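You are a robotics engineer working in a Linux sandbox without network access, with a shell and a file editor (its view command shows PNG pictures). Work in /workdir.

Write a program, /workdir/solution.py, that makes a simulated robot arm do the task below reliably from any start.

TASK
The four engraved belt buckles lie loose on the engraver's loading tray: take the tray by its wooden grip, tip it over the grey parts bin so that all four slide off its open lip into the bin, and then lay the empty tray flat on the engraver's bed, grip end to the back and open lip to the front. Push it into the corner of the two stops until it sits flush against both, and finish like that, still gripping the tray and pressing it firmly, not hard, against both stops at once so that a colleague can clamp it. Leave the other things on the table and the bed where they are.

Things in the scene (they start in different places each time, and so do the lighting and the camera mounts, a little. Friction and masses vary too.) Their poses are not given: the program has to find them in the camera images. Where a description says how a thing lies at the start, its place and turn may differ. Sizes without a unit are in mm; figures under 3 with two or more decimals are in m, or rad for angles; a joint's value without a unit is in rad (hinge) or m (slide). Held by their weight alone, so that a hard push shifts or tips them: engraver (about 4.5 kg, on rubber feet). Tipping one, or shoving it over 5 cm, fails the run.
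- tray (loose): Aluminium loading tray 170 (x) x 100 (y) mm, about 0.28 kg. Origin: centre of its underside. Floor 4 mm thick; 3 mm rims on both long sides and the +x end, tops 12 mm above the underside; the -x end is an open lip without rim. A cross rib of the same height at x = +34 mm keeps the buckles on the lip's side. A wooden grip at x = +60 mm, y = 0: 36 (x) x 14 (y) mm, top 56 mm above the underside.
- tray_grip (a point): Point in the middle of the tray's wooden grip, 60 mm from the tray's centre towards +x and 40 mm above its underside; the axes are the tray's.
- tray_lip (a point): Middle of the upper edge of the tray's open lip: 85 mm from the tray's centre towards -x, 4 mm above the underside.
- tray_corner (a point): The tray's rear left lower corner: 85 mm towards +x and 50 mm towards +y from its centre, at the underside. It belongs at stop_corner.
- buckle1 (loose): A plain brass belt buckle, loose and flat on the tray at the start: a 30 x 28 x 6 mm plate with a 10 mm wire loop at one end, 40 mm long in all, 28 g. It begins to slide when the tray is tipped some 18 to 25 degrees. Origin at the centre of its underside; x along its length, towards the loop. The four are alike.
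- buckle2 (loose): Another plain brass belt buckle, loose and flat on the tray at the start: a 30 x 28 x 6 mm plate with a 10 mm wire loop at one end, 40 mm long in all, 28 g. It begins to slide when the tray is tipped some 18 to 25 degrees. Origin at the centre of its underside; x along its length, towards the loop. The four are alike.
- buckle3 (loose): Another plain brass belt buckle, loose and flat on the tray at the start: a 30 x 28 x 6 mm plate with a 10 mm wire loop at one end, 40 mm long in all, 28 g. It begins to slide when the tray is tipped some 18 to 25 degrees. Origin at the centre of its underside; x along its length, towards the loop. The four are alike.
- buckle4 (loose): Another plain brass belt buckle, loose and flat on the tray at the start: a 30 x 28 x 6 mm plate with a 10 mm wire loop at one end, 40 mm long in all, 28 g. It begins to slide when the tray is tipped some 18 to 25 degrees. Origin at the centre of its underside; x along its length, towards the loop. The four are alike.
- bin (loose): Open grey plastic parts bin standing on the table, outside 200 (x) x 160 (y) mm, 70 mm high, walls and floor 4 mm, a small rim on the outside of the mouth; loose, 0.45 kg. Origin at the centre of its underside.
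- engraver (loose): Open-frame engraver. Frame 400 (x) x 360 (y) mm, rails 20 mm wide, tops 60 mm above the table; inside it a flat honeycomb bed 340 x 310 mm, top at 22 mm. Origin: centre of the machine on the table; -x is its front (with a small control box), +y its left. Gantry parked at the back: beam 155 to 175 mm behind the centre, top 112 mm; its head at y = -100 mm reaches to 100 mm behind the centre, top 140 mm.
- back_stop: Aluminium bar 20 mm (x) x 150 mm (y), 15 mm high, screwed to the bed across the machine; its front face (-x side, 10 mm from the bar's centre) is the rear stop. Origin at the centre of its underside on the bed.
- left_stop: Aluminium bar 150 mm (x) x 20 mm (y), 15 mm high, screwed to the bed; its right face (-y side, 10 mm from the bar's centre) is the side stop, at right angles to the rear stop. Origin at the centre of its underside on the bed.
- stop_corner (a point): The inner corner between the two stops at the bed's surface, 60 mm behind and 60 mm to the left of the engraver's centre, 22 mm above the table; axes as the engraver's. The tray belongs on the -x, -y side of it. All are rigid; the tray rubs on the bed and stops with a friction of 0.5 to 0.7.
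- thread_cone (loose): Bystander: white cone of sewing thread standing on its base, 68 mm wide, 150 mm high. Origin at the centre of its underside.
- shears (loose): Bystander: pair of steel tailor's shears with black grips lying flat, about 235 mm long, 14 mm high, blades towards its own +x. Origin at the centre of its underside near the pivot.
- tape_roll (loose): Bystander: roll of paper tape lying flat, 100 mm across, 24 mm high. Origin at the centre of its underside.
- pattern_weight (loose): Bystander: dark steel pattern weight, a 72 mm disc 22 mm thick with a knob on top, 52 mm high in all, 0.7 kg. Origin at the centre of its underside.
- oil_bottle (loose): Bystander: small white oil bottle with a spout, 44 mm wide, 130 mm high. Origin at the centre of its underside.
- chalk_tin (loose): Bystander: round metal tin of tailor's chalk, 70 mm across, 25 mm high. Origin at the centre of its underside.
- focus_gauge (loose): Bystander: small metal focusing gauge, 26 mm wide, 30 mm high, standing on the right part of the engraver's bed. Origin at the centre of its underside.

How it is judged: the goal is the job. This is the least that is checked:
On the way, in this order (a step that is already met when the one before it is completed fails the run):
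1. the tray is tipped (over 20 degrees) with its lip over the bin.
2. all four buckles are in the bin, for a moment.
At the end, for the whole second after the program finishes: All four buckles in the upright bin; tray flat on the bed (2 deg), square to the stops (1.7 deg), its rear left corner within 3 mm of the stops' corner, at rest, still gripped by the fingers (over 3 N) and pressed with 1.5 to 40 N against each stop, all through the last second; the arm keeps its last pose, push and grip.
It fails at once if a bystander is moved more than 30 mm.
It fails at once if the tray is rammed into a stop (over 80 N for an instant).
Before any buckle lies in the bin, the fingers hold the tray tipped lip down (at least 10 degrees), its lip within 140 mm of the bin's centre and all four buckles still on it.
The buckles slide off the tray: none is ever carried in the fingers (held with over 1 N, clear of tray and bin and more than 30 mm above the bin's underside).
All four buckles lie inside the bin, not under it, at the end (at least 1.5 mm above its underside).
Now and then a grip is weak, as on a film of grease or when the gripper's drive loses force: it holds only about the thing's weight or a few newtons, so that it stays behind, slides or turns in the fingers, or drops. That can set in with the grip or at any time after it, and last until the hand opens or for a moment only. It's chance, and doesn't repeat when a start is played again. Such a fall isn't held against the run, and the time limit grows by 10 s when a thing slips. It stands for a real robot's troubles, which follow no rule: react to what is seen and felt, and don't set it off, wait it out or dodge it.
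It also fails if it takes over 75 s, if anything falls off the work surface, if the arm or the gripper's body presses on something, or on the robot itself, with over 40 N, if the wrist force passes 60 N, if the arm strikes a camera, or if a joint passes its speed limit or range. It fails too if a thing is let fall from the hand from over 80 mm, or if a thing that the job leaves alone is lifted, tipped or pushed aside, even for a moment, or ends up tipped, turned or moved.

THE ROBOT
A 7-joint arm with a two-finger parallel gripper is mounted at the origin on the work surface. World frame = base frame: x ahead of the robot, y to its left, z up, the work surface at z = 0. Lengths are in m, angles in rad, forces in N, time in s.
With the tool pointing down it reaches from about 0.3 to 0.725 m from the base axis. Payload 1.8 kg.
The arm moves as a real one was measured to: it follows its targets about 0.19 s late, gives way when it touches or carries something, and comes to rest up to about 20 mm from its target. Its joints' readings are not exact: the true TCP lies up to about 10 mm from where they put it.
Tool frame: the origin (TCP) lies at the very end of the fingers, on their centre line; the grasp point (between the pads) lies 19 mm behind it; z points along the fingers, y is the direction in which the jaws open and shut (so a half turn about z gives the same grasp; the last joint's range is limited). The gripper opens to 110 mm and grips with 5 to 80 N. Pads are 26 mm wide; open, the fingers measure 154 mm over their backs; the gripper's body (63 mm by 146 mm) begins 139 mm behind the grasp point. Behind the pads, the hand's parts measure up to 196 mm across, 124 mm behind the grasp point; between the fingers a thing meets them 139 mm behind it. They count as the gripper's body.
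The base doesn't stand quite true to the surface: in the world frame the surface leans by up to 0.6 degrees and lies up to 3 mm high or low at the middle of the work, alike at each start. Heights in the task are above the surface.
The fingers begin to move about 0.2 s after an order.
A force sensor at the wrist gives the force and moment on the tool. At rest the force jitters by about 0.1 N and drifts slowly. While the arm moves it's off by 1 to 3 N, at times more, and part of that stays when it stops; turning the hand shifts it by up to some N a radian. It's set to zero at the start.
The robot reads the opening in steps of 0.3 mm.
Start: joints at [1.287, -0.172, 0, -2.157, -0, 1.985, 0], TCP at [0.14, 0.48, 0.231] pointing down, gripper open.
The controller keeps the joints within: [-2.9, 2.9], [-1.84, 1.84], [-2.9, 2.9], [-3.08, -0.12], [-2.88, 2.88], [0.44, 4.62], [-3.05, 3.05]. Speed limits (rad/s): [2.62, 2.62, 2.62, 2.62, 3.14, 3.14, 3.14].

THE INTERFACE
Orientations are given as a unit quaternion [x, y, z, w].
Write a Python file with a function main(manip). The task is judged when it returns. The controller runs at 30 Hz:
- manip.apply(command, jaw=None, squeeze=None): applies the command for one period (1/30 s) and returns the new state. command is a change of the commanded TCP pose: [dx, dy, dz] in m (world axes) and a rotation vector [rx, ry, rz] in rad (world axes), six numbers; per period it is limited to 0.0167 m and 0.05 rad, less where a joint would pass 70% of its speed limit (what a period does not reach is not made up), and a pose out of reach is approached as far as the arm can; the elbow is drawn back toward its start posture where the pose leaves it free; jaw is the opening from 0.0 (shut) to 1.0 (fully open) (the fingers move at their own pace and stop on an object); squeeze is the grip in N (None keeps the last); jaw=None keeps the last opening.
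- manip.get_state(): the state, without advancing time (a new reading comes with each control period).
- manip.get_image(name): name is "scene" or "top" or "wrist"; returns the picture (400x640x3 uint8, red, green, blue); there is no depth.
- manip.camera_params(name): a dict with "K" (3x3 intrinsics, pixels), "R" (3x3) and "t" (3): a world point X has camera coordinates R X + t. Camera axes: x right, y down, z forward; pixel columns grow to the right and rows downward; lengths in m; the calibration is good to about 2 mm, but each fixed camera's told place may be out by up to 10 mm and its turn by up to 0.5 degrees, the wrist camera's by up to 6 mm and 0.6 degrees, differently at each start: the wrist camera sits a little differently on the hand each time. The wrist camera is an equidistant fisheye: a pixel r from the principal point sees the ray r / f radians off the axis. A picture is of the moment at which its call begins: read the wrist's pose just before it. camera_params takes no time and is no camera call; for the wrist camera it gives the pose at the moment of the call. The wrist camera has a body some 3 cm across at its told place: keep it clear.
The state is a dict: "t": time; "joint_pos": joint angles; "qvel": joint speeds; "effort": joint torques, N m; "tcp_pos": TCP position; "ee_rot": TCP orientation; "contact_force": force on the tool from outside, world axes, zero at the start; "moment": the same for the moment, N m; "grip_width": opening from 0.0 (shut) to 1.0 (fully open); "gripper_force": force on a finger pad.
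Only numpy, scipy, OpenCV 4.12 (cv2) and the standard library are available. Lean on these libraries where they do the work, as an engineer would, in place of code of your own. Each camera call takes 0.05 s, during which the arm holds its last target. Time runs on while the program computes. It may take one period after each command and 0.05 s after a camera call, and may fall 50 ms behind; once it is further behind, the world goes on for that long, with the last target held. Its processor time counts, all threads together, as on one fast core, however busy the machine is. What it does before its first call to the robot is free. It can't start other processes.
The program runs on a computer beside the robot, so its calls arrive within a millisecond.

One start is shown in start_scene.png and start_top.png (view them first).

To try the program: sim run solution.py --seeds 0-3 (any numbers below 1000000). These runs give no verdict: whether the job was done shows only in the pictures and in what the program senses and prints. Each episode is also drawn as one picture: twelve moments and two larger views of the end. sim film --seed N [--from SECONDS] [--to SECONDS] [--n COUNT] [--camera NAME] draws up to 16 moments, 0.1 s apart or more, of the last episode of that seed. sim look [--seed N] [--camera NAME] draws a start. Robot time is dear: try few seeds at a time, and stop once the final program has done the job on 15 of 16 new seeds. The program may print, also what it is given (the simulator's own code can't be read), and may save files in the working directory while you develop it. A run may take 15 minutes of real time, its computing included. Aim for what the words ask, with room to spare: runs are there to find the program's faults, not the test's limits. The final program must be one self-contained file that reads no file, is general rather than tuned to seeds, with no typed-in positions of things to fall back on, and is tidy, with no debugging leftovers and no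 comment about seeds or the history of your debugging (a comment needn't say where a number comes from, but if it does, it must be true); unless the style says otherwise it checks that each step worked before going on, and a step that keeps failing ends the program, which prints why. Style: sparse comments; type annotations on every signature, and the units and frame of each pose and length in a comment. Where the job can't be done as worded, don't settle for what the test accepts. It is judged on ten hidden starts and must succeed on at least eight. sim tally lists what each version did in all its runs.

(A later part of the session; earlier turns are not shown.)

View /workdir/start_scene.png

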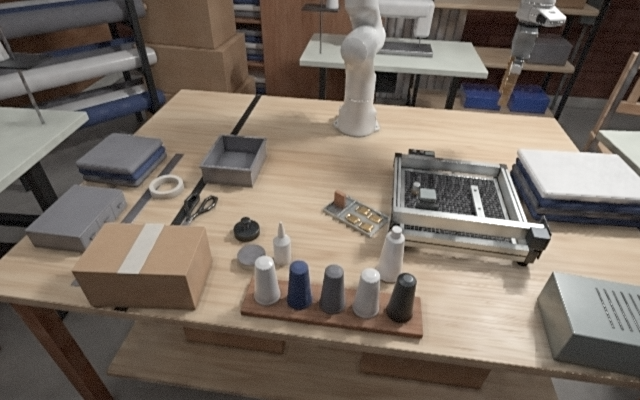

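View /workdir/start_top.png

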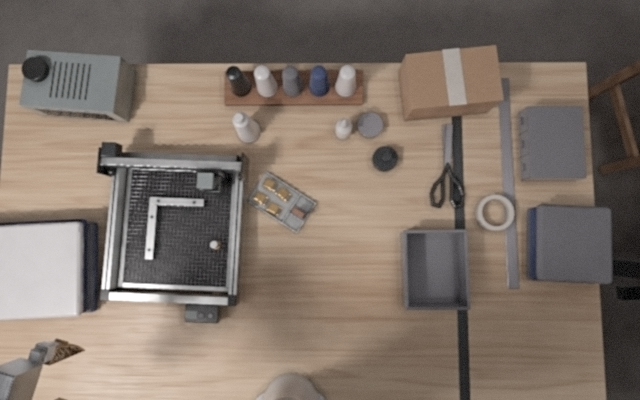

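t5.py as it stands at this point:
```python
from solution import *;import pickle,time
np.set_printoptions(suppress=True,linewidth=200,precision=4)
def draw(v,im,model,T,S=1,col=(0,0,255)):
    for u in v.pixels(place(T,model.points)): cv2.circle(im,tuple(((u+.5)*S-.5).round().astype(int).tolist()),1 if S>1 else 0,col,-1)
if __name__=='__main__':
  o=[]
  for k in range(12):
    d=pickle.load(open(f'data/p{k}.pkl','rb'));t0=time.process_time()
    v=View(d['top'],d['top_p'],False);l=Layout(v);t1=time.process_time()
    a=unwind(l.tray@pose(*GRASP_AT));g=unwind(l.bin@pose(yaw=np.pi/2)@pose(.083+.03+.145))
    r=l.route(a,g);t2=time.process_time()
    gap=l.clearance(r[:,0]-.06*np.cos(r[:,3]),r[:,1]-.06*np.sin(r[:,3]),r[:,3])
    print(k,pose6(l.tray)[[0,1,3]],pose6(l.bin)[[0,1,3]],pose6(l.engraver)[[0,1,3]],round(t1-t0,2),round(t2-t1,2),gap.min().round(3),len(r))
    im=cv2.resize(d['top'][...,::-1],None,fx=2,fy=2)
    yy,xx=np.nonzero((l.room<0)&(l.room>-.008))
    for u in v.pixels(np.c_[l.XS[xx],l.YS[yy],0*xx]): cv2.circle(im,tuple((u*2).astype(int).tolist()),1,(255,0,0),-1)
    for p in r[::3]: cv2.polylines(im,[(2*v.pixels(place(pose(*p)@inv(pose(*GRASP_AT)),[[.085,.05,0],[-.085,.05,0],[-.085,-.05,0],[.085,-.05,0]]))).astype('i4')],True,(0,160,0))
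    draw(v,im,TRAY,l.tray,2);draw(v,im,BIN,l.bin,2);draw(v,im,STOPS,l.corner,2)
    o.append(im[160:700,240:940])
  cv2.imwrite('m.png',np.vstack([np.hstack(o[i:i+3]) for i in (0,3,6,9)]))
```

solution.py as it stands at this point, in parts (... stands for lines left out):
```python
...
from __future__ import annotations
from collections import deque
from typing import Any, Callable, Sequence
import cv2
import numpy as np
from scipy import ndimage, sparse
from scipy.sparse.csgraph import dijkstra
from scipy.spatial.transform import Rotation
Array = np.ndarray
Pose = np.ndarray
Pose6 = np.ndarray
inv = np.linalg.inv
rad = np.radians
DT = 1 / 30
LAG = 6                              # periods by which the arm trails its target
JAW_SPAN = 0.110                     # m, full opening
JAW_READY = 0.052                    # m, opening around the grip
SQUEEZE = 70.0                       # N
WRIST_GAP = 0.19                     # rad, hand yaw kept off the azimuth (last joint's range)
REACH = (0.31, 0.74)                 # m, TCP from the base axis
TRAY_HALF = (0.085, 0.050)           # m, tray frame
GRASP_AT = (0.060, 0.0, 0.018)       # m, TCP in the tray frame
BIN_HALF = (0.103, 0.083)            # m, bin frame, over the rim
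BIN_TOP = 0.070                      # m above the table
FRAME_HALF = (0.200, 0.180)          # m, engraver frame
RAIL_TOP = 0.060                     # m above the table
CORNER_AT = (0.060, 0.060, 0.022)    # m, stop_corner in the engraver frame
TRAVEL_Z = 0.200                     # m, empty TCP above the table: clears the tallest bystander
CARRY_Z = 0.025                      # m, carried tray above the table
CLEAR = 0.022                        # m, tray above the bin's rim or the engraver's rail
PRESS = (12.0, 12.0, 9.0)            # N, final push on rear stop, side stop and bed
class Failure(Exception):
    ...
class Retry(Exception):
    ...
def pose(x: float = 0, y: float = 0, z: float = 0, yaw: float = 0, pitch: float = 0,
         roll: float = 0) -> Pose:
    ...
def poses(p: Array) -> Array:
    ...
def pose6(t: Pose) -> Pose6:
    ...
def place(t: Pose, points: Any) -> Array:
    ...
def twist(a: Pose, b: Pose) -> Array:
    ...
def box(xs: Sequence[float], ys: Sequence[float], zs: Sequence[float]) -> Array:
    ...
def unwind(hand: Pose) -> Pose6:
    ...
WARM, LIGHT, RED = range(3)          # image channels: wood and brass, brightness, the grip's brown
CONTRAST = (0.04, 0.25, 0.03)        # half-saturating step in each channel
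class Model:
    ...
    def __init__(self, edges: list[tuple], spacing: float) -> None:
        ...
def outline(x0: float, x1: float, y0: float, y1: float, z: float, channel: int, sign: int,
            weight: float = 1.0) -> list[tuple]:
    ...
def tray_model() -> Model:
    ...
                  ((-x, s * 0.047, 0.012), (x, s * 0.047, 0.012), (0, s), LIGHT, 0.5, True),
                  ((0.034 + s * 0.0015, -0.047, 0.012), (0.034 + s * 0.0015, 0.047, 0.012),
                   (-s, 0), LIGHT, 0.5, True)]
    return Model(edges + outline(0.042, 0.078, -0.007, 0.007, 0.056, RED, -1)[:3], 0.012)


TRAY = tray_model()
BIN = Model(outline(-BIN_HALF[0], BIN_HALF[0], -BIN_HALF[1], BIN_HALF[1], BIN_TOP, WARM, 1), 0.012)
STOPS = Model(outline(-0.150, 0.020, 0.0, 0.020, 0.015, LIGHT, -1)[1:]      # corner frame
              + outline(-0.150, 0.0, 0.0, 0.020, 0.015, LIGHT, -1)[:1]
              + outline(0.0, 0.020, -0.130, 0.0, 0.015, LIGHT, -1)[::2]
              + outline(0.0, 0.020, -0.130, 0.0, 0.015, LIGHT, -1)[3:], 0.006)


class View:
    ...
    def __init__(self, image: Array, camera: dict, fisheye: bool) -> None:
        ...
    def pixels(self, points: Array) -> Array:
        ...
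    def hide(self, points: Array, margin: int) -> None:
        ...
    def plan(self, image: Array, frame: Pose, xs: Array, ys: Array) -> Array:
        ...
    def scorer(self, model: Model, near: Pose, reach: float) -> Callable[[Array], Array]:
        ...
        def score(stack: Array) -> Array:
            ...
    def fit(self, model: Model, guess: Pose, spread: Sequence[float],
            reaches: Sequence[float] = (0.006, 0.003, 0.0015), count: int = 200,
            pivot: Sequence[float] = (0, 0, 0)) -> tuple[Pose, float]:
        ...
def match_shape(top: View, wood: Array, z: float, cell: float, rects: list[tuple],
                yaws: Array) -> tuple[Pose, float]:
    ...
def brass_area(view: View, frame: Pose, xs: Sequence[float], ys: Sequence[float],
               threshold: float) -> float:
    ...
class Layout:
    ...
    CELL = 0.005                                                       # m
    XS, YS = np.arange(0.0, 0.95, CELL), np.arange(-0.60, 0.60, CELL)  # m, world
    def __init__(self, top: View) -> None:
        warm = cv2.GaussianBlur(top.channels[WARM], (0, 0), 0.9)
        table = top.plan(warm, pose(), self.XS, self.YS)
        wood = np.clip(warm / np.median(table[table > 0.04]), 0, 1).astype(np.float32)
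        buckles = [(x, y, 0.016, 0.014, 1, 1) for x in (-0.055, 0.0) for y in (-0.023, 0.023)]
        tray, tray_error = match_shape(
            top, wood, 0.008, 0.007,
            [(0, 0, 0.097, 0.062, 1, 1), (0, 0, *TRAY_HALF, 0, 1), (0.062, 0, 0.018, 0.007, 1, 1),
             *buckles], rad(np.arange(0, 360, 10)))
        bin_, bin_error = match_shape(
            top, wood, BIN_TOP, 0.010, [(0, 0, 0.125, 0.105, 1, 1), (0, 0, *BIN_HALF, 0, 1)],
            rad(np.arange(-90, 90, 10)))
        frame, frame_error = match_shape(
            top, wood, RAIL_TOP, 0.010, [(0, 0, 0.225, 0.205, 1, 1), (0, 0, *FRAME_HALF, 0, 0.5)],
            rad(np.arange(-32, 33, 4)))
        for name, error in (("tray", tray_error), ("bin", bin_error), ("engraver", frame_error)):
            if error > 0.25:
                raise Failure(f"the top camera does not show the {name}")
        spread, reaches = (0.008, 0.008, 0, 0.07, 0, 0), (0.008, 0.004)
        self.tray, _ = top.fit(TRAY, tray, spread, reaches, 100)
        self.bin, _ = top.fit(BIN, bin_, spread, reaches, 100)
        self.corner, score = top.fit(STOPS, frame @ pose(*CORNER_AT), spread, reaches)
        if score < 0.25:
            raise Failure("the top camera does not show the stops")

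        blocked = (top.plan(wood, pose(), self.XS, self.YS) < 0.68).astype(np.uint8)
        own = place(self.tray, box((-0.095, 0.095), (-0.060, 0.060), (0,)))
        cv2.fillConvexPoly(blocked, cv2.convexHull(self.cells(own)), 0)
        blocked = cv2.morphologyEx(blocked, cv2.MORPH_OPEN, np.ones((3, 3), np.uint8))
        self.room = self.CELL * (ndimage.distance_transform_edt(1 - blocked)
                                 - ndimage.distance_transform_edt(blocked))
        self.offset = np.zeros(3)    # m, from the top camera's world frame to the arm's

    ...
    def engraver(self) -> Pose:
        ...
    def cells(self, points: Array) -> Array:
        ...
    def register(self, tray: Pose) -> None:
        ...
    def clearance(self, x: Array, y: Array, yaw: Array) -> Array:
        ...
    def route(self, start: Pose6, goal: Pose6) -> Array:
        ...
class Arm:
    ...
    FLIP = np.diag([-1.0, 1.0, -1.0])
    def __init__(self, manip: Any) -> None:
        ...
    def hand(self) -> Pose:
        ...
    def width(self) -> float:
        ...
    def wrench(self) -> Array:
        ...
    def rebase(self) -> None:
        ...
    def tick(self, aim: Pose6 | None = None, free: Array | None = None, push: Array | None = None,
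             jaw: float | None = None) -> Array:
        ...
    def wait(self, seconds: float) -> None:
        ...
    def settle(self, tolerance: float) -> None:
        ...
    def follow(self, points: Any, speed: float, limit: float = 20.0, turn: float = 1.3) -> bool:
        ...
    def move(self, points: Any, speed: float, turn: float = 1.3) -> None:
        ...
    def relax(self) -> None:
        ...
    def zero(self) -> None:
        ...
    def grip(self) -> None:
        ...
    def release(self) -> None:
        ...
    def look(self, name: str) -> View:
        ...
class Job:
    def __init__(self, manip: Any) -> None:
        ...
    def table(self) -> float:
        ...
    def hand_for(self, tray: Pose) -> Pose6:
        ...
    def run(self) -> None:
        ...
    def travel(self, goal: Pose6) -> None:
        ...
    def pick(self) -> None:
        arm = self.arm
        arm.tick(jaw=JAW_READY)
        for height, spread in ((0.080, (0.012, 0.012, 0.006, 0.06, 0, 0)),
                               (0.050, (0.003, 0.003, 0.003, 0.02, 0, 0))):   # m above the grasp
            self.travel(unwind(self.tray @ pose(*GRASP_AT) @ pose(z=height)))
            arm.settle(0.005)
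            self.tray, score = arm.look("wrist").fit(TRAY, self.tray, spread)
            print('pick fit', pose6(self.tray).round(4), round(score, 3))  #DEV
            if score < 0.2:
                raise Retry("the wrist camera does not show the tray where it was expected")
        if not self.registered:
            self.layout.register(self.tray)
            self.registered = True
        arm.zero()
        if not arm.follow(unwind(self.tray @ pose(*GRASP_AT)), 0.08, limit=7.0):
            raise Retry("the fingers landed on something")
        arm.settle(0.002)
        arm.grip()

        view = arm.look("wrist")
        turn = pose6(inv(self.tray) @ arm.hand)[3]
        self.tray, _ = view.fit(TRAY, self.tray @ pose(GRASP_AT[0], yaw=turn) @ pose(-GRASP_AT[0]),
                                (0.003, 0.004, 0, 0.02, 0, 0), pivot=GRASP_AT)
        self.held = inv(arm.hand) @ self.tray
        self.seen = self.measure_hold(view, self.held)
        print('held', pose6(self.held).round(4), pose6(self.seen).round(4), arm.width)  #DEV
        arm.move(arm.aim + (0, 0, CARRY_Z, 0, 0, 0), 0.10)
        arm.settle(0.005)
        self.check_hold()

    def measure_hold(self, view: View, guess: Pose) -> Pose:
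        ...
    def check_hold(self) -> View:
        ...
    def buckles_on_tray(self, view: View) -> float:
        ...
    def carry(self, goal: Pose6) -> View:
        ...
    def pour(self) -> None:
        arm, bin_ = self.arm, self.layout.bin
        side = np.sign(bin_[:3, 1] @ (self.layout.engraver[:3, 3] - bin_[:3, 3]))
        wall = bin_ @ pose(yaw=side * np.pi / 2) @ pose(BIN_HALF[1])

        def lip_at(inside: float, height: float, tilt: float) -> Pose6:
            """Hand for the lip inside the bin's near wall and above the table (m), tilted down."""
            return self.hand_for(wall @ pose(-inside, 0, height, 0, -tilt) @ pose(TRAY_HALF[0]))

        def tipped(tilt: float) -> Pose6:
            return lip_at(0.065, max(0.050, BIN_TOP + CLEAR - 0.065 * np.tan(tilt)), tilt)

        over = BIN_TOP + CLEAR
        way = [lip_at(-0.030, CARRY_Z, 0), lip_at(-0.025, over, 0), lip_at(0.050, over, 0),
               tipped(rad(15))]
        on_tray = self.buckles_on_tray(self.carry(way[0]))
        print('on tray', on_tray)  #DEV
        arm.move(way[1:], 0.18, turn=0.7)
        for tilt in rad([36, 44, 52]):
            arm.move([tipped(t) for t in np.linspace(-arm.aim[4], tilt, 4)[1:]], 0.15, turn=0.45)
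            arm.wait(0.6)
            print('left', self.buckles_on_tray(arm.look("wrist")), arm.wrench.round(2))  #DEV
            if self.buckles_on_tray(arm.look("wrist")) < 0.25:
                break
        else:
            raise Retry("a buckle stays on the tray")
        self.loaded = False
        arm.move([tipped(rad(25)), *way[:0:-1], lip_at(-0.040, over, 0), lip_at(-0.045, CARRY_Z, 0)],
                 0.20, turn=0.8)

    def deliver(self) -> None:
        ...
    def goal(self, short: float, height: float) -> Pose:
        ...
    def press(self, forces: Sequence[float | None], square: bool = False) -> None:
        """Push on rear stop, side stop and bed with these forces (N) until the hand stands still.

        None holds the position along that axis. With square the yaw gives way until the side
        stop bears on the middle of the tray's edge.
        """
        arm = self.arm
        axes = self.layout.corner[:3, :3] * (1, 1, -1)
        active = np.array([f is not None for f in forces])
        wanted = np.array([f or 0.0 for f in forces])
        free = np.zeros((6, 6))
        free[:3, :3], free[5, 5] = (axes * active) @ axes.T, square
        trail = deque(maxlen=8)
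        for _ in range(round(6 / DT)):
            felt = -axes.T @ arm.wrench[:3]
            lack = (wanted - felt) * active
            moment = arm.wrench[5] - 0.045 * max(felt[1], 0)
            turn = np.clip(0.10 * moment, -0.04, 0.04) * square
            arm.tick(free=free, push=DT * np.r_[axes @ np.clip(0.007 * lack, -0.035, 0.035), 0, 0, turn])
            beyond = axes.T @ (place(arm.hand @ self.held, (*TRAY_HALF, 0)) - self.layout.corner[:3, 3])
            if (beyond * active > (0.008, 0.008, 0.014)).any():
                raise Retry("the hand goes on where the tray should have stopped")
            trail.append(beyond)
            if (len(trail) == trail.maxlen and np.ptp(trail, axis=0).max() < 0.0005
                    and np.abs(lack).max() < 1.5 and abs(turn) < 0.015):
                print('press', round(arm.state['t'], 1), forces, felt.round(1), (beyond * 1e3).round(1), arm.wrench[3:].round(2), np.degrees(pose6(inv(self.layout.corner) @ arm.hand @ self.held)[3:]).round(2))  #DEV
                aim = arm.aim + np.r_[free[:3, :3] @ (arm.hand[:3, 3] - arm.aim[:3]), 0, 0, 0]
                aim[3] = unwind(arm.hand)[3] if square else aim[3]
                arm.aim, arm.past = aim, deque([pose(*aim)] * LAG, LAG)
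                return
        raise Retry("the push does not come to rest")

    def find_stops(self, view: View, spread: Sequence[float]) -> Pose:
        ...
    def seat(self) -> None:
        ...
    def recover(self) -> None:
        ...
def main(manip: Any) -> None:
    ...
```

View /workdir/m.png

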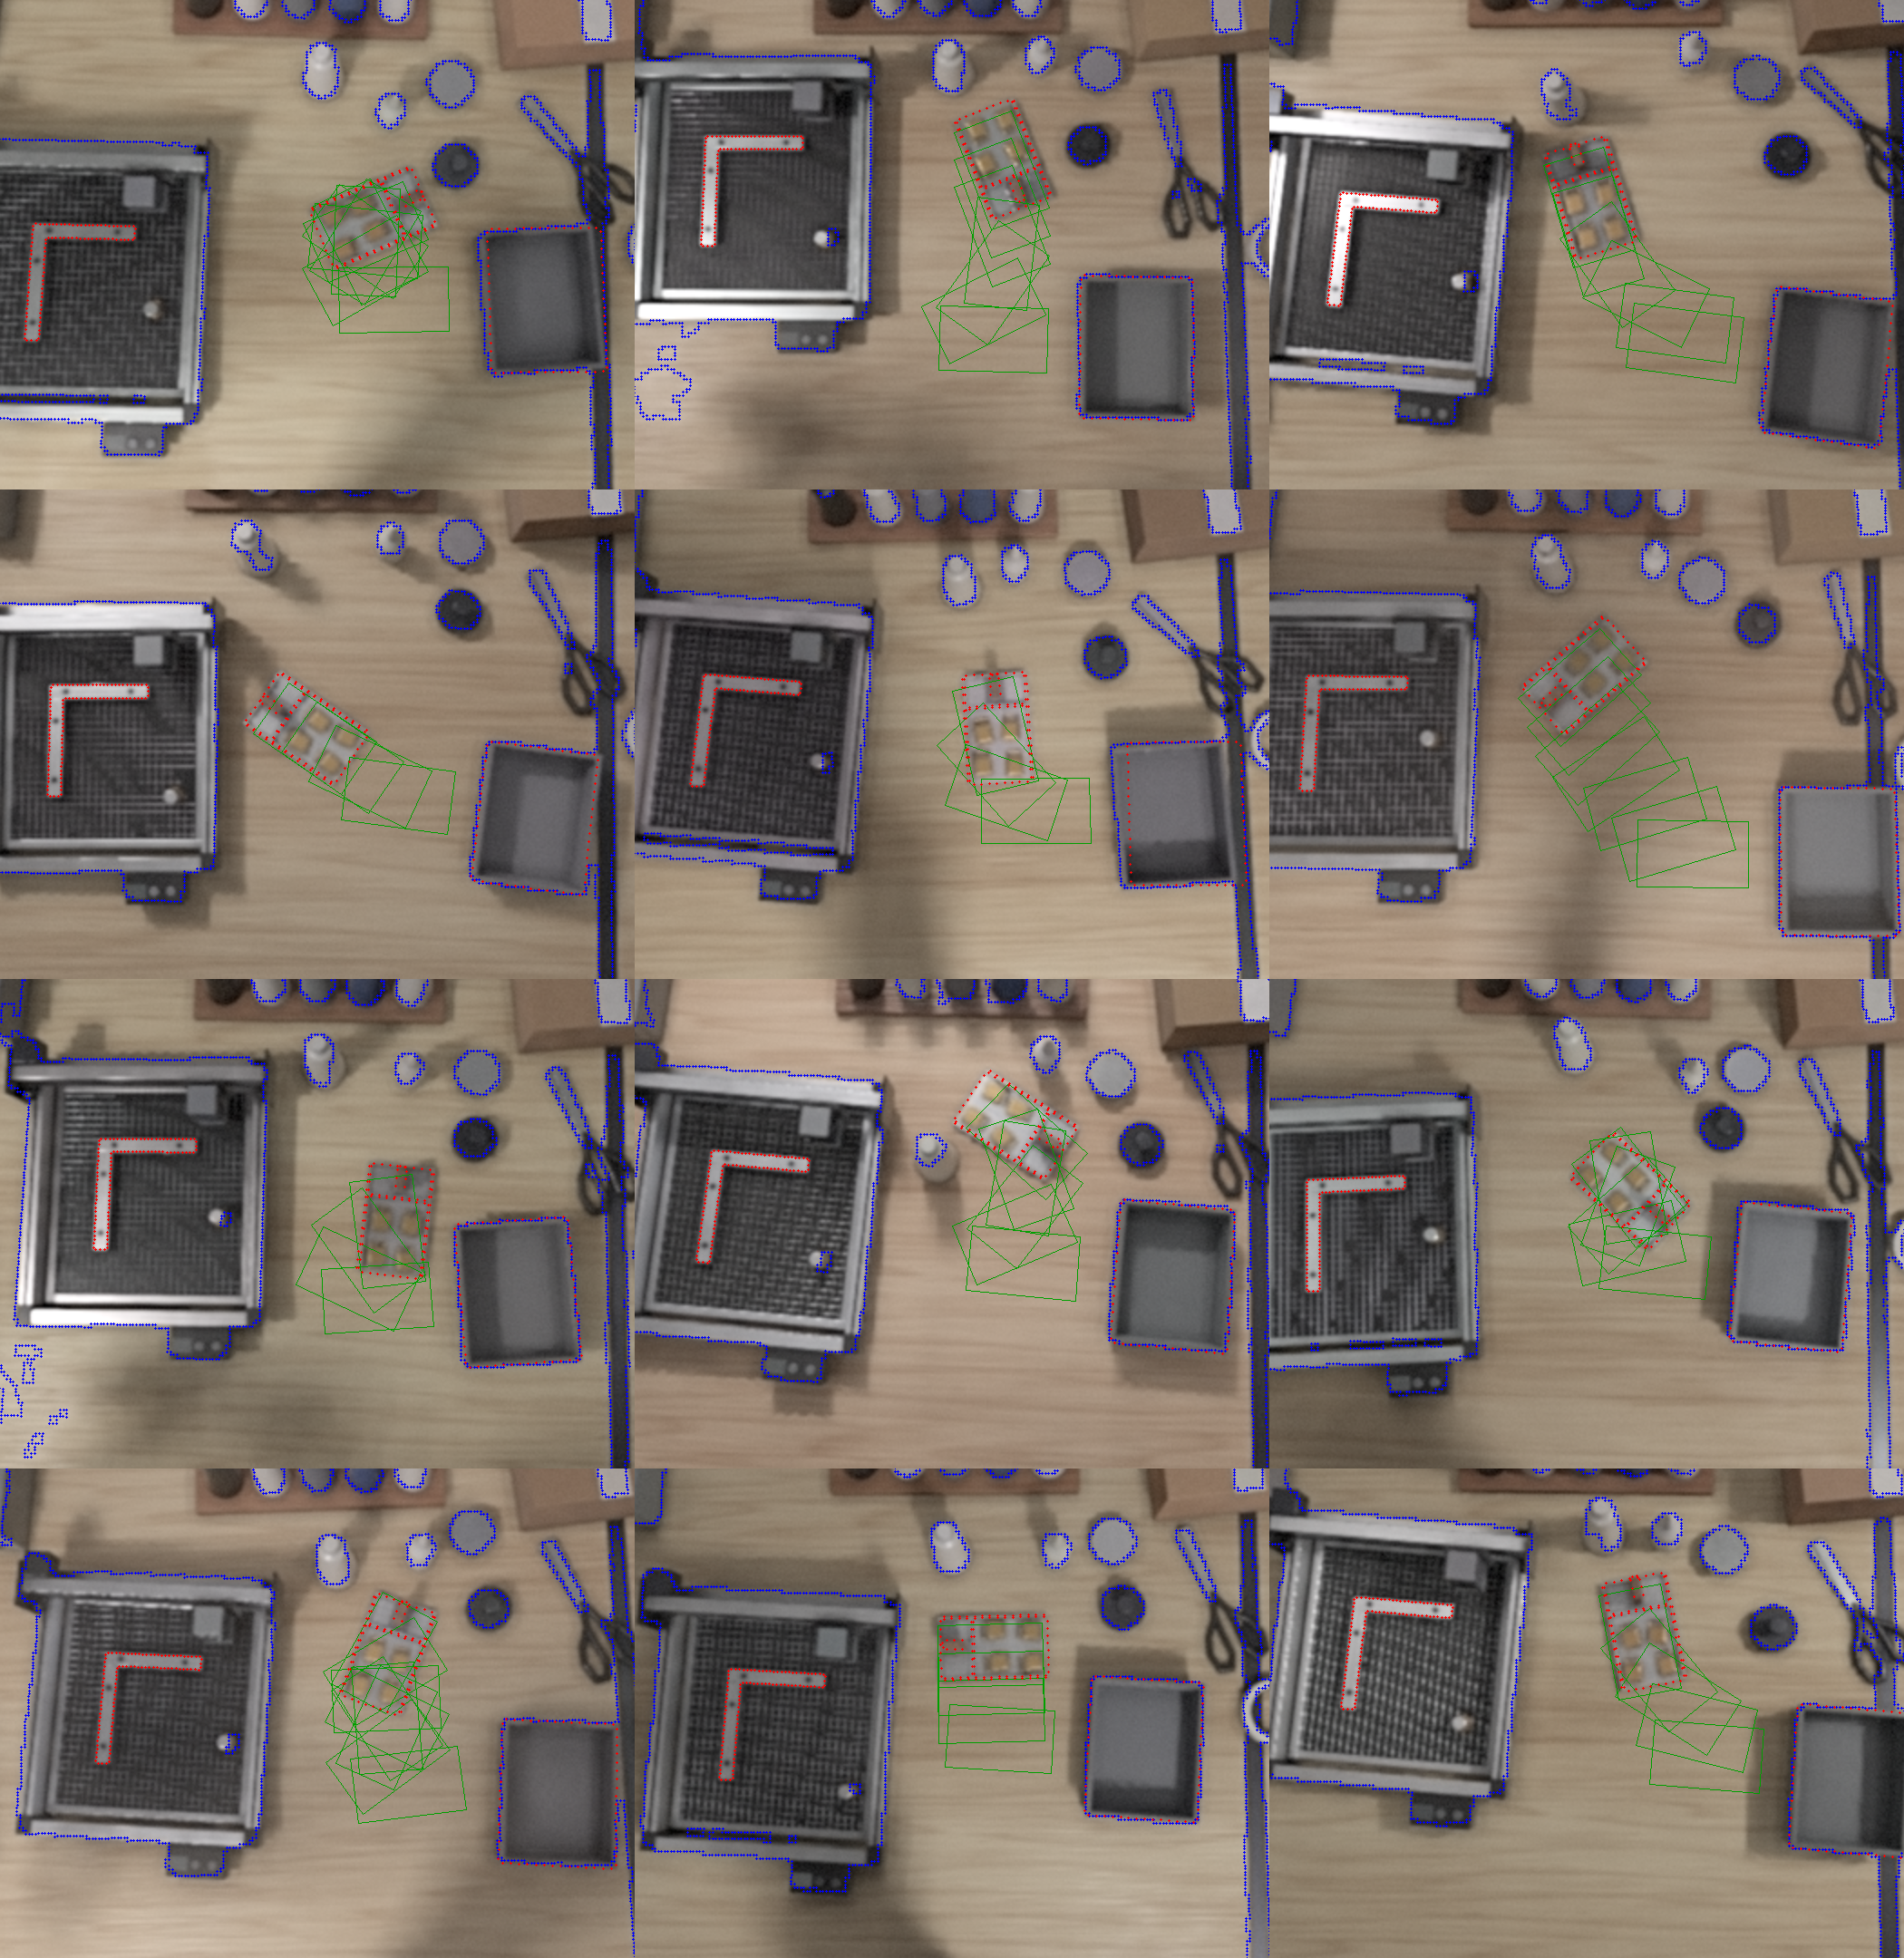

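```bash
cd /workdir; python3 - <<'E'
s=open('solution.py').read()
s=s.replace('''BIN = Model(outline(-BIN_HALF[0], BIN_HALF[0], -BIN_HALF[1], BIN_HALF[1], BIN_TOP, WARM, 1), 0.012)
''','''BIN_RIM = outline(-BIN_HALF[0], BIN_HALF[0], -BIN_HALF[1], BIN_HALF[1], BIN_TOP, WARM, 1)
BIN = Model(BIN_RIM + 2 * BIN_RIM[1:2], 0.012)       # the +y wall, poured over, counts most
''')
s=s.replace('''        spread, reaches = (0.008, 0.008, 0, 0.07''','''        if place(inv(bin_), frame[:3, 3])[1] < 0:
            bin_ = bin_ @ pose(yaw=np.pi)
        spread, reaches = (0.008, 0.008, 0, 0.07''')
s=s.replace('''        arm, bin_ = self.arm, self.layout.bin
        side = np.sign(bin_[:3, 1] @ (self.layout.engraver[:3, 3] - bin_[:3, 3]))
        wall = bin_ @ pose(yaw=side * np.pi / 2) @ pose(BIN_HALF[1])
''','''        arm = self.arm
        wall = self.layout.bin @ pose(0, BIN_HALF[1], 0, np.pi / 2)
''')
s=s.replace('''        blocked = (top.plan(wood, pose(), self.XS, self.YS) < 0.68).astype(np.uint8)
''','''        # White things take on the table's tint towards their base, hence the second threshold.
        flat = top.plan(wood, pose(), self.XS, self.YS)
        blocked = ndimage.binary_dilation(flat < 0.62, iterations=8, mask=flat < 0.88).astype(np.uint8)
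''')
open('solution.py','w').write(s)
E
cat > wrap.py <<'E'

# ---- development wrapper
import pickle as _pk, time as _tm
np.set_printoptions(suppress=True,linewidth=200)
_main=main
class _W:
    def __init__(s,m): s.m=m;s.L=[];s.I=[];s.jaw=None
    def get_state(s): return s.m.get_state()
    def camera_params(s,n): return s.m.camera_params(n)
    def get_image(s,n):
        st=s.m.get_state();p=s.m.camera_params(n);im=s.m.get_image(n);s.I.append((n,st,p,im));return im
    def apply(s,c,jaw=None,squeeze=None):
        if jaw is not None: s.jaw=jaw
        jaw,squeeze=_inject(s,s.m.get_state(),s.jaw,squeeze)
        st=s.m.apply(c,jaw,squeeze);s.L.append((st,np.array(c),jaw));return st
def _inject(s,st,jaw,sq): return jaw,sq
def _after(w): pass
def main(manip):
    w=_W(manip)
    try:
        _main(w);_after(w)
    finally:
        n='/workdir/log/r%d.pkl'%(int(_tm.time()*1000)%10**8);print(n)
        _pk.dump((w.L,w.I),open(n,'wb'))
E
cat > dev.sh <<'E'
#!/bin/bash
cat solution.py wrap.py $2 > dev.py; sim run dev.py --seeds $1
E
chmod +x dev.sh; OMP_NUM_THREADS=1 python3 t5.py | cut -c1-90; ./dev.sh 1
```

View /workdir/m.png

```text
0 [ 0.5287 -0.1054 -1.151 ] [ 0.4074 -0.3498  0.0721] [ 0.4274  0.3177 -0.009 ] 1.14 0.06 
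1 [ 0.6155 -0.1033 -2.7843] [ 0.323  -0.2958 -0.0351] [ 0.5685  0.2761 -0.01  ] 1.39 0.04 
2 [0.5556 0.0066 0.2989] [ 0.3063 -0.3357 -0.1325] [ 0.4743  0.312  -0.0749] 1.21 0.03 0.0
3 [ 0.4732 -0.0055  0.9855] [ 0.344  -0.3494 -0.1185] [0.4542 0.3072 0.016 ] 1.19 0.01 0.0
4 [ 0.5066 -0.0922  0.0308] [ 0.37   -0.3434  0.0453] [ 0.5129  0.2833 -0.1089] 1.2 0.03 0
5 [ 0.5921 -0.0224  2.3219] [ 0.322  -0.3935  0.0092] [0.4975 0.3096 0.0184] 1.2 0.03 0.00
6 [ 0.5125 -0.1208 -0.1084] [ 0.4077 -0.2964  0.0829] [0.5503 0.2566 0.0088] 1.3 0.03 0.03
7 [ 0.6492 -0.0914 -2.1147] [ 0.4199 -0.325  -0.0676] [ 0.505   0.295  -0.0575] 1.15 0.05 
8 [ 0.5395 -0.0817 -2.2978] [ 0.409  -0.3223 -0.0862] [0.4676 0.3307 0.0646] 1.17 0.03 0.0
9 [ 0.5786 -0.0964 -0.3729] [ 0.3583 -0.3354 -0.081 ] [ 0.5061  0.2663 -0.0804] 1.23 0.13 
10 [ 0.5616 -0.0658  1.5945] [ 0.403  -0.2882 -0.0671] [ 0.441   0.2698 -0.0582] 1.28 0.01
11 [ 0.6007 -0.0863  0.1983] [ 0.3777 -0.384  -0.074 ] [ 0.5599  0.2799 -0.075 ] 1.43 0.04
seed 1: ran (29.17 s, 0.81 s of it while the program computed)
  peaks (forces smoothed over 0.04 s; joint_speed as a share of its limit): {'wrist_N': 5.8, 'joint_speed': 0.47}
  printed:
    pick fit [ 0.5422 -0.13    0.0042 -1.1801  0.      0.    ] 0.461
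    pick fit [ 0.5411 -0.129   0.0036 -1.1823  0.      0.    ] 0.443
       hold 9.6 [-0.004  -0.0051 -0.0009 -0.0096  0.0006 -0.005 ] 0.465
    held [-0.0642 -0.0047 -0.0185 -0.0095  0.0038 -0.005 ] [-0.064  -0.0051 -0.0189 -0.0096  0.0006 -0.005 ] 0.011609230769230768
       hold 10.6 [ 0.0003  0.      0.0016  0.002  -0.0268 -0.    ] 0.475
       hold 14.1 [ 0.0008  0.0014  0.0026 -0.0018 -0.0235  0.    ] 0.515
    on tray 3.6969999999999996
    left 0.0 [-1.42  0.45 -3.16 -1.87 -0.18 -0.04]
       hold 24.4 [ 0.0011  0.0004 -0.0011  0.004  -0.0557 -0.    ] 0.436
       hold 27.7 [-0.0155  0.0006 -0.0004 -0.0061  0.0418 -0.    ] 0.259
    27.7 s: the tray has moved in the fingers
    stopped: todo
    /workdir/log/r22696238.pkl
seed 1 drawn, picture: /workdir/pics/film_14_1.png
1 run
```

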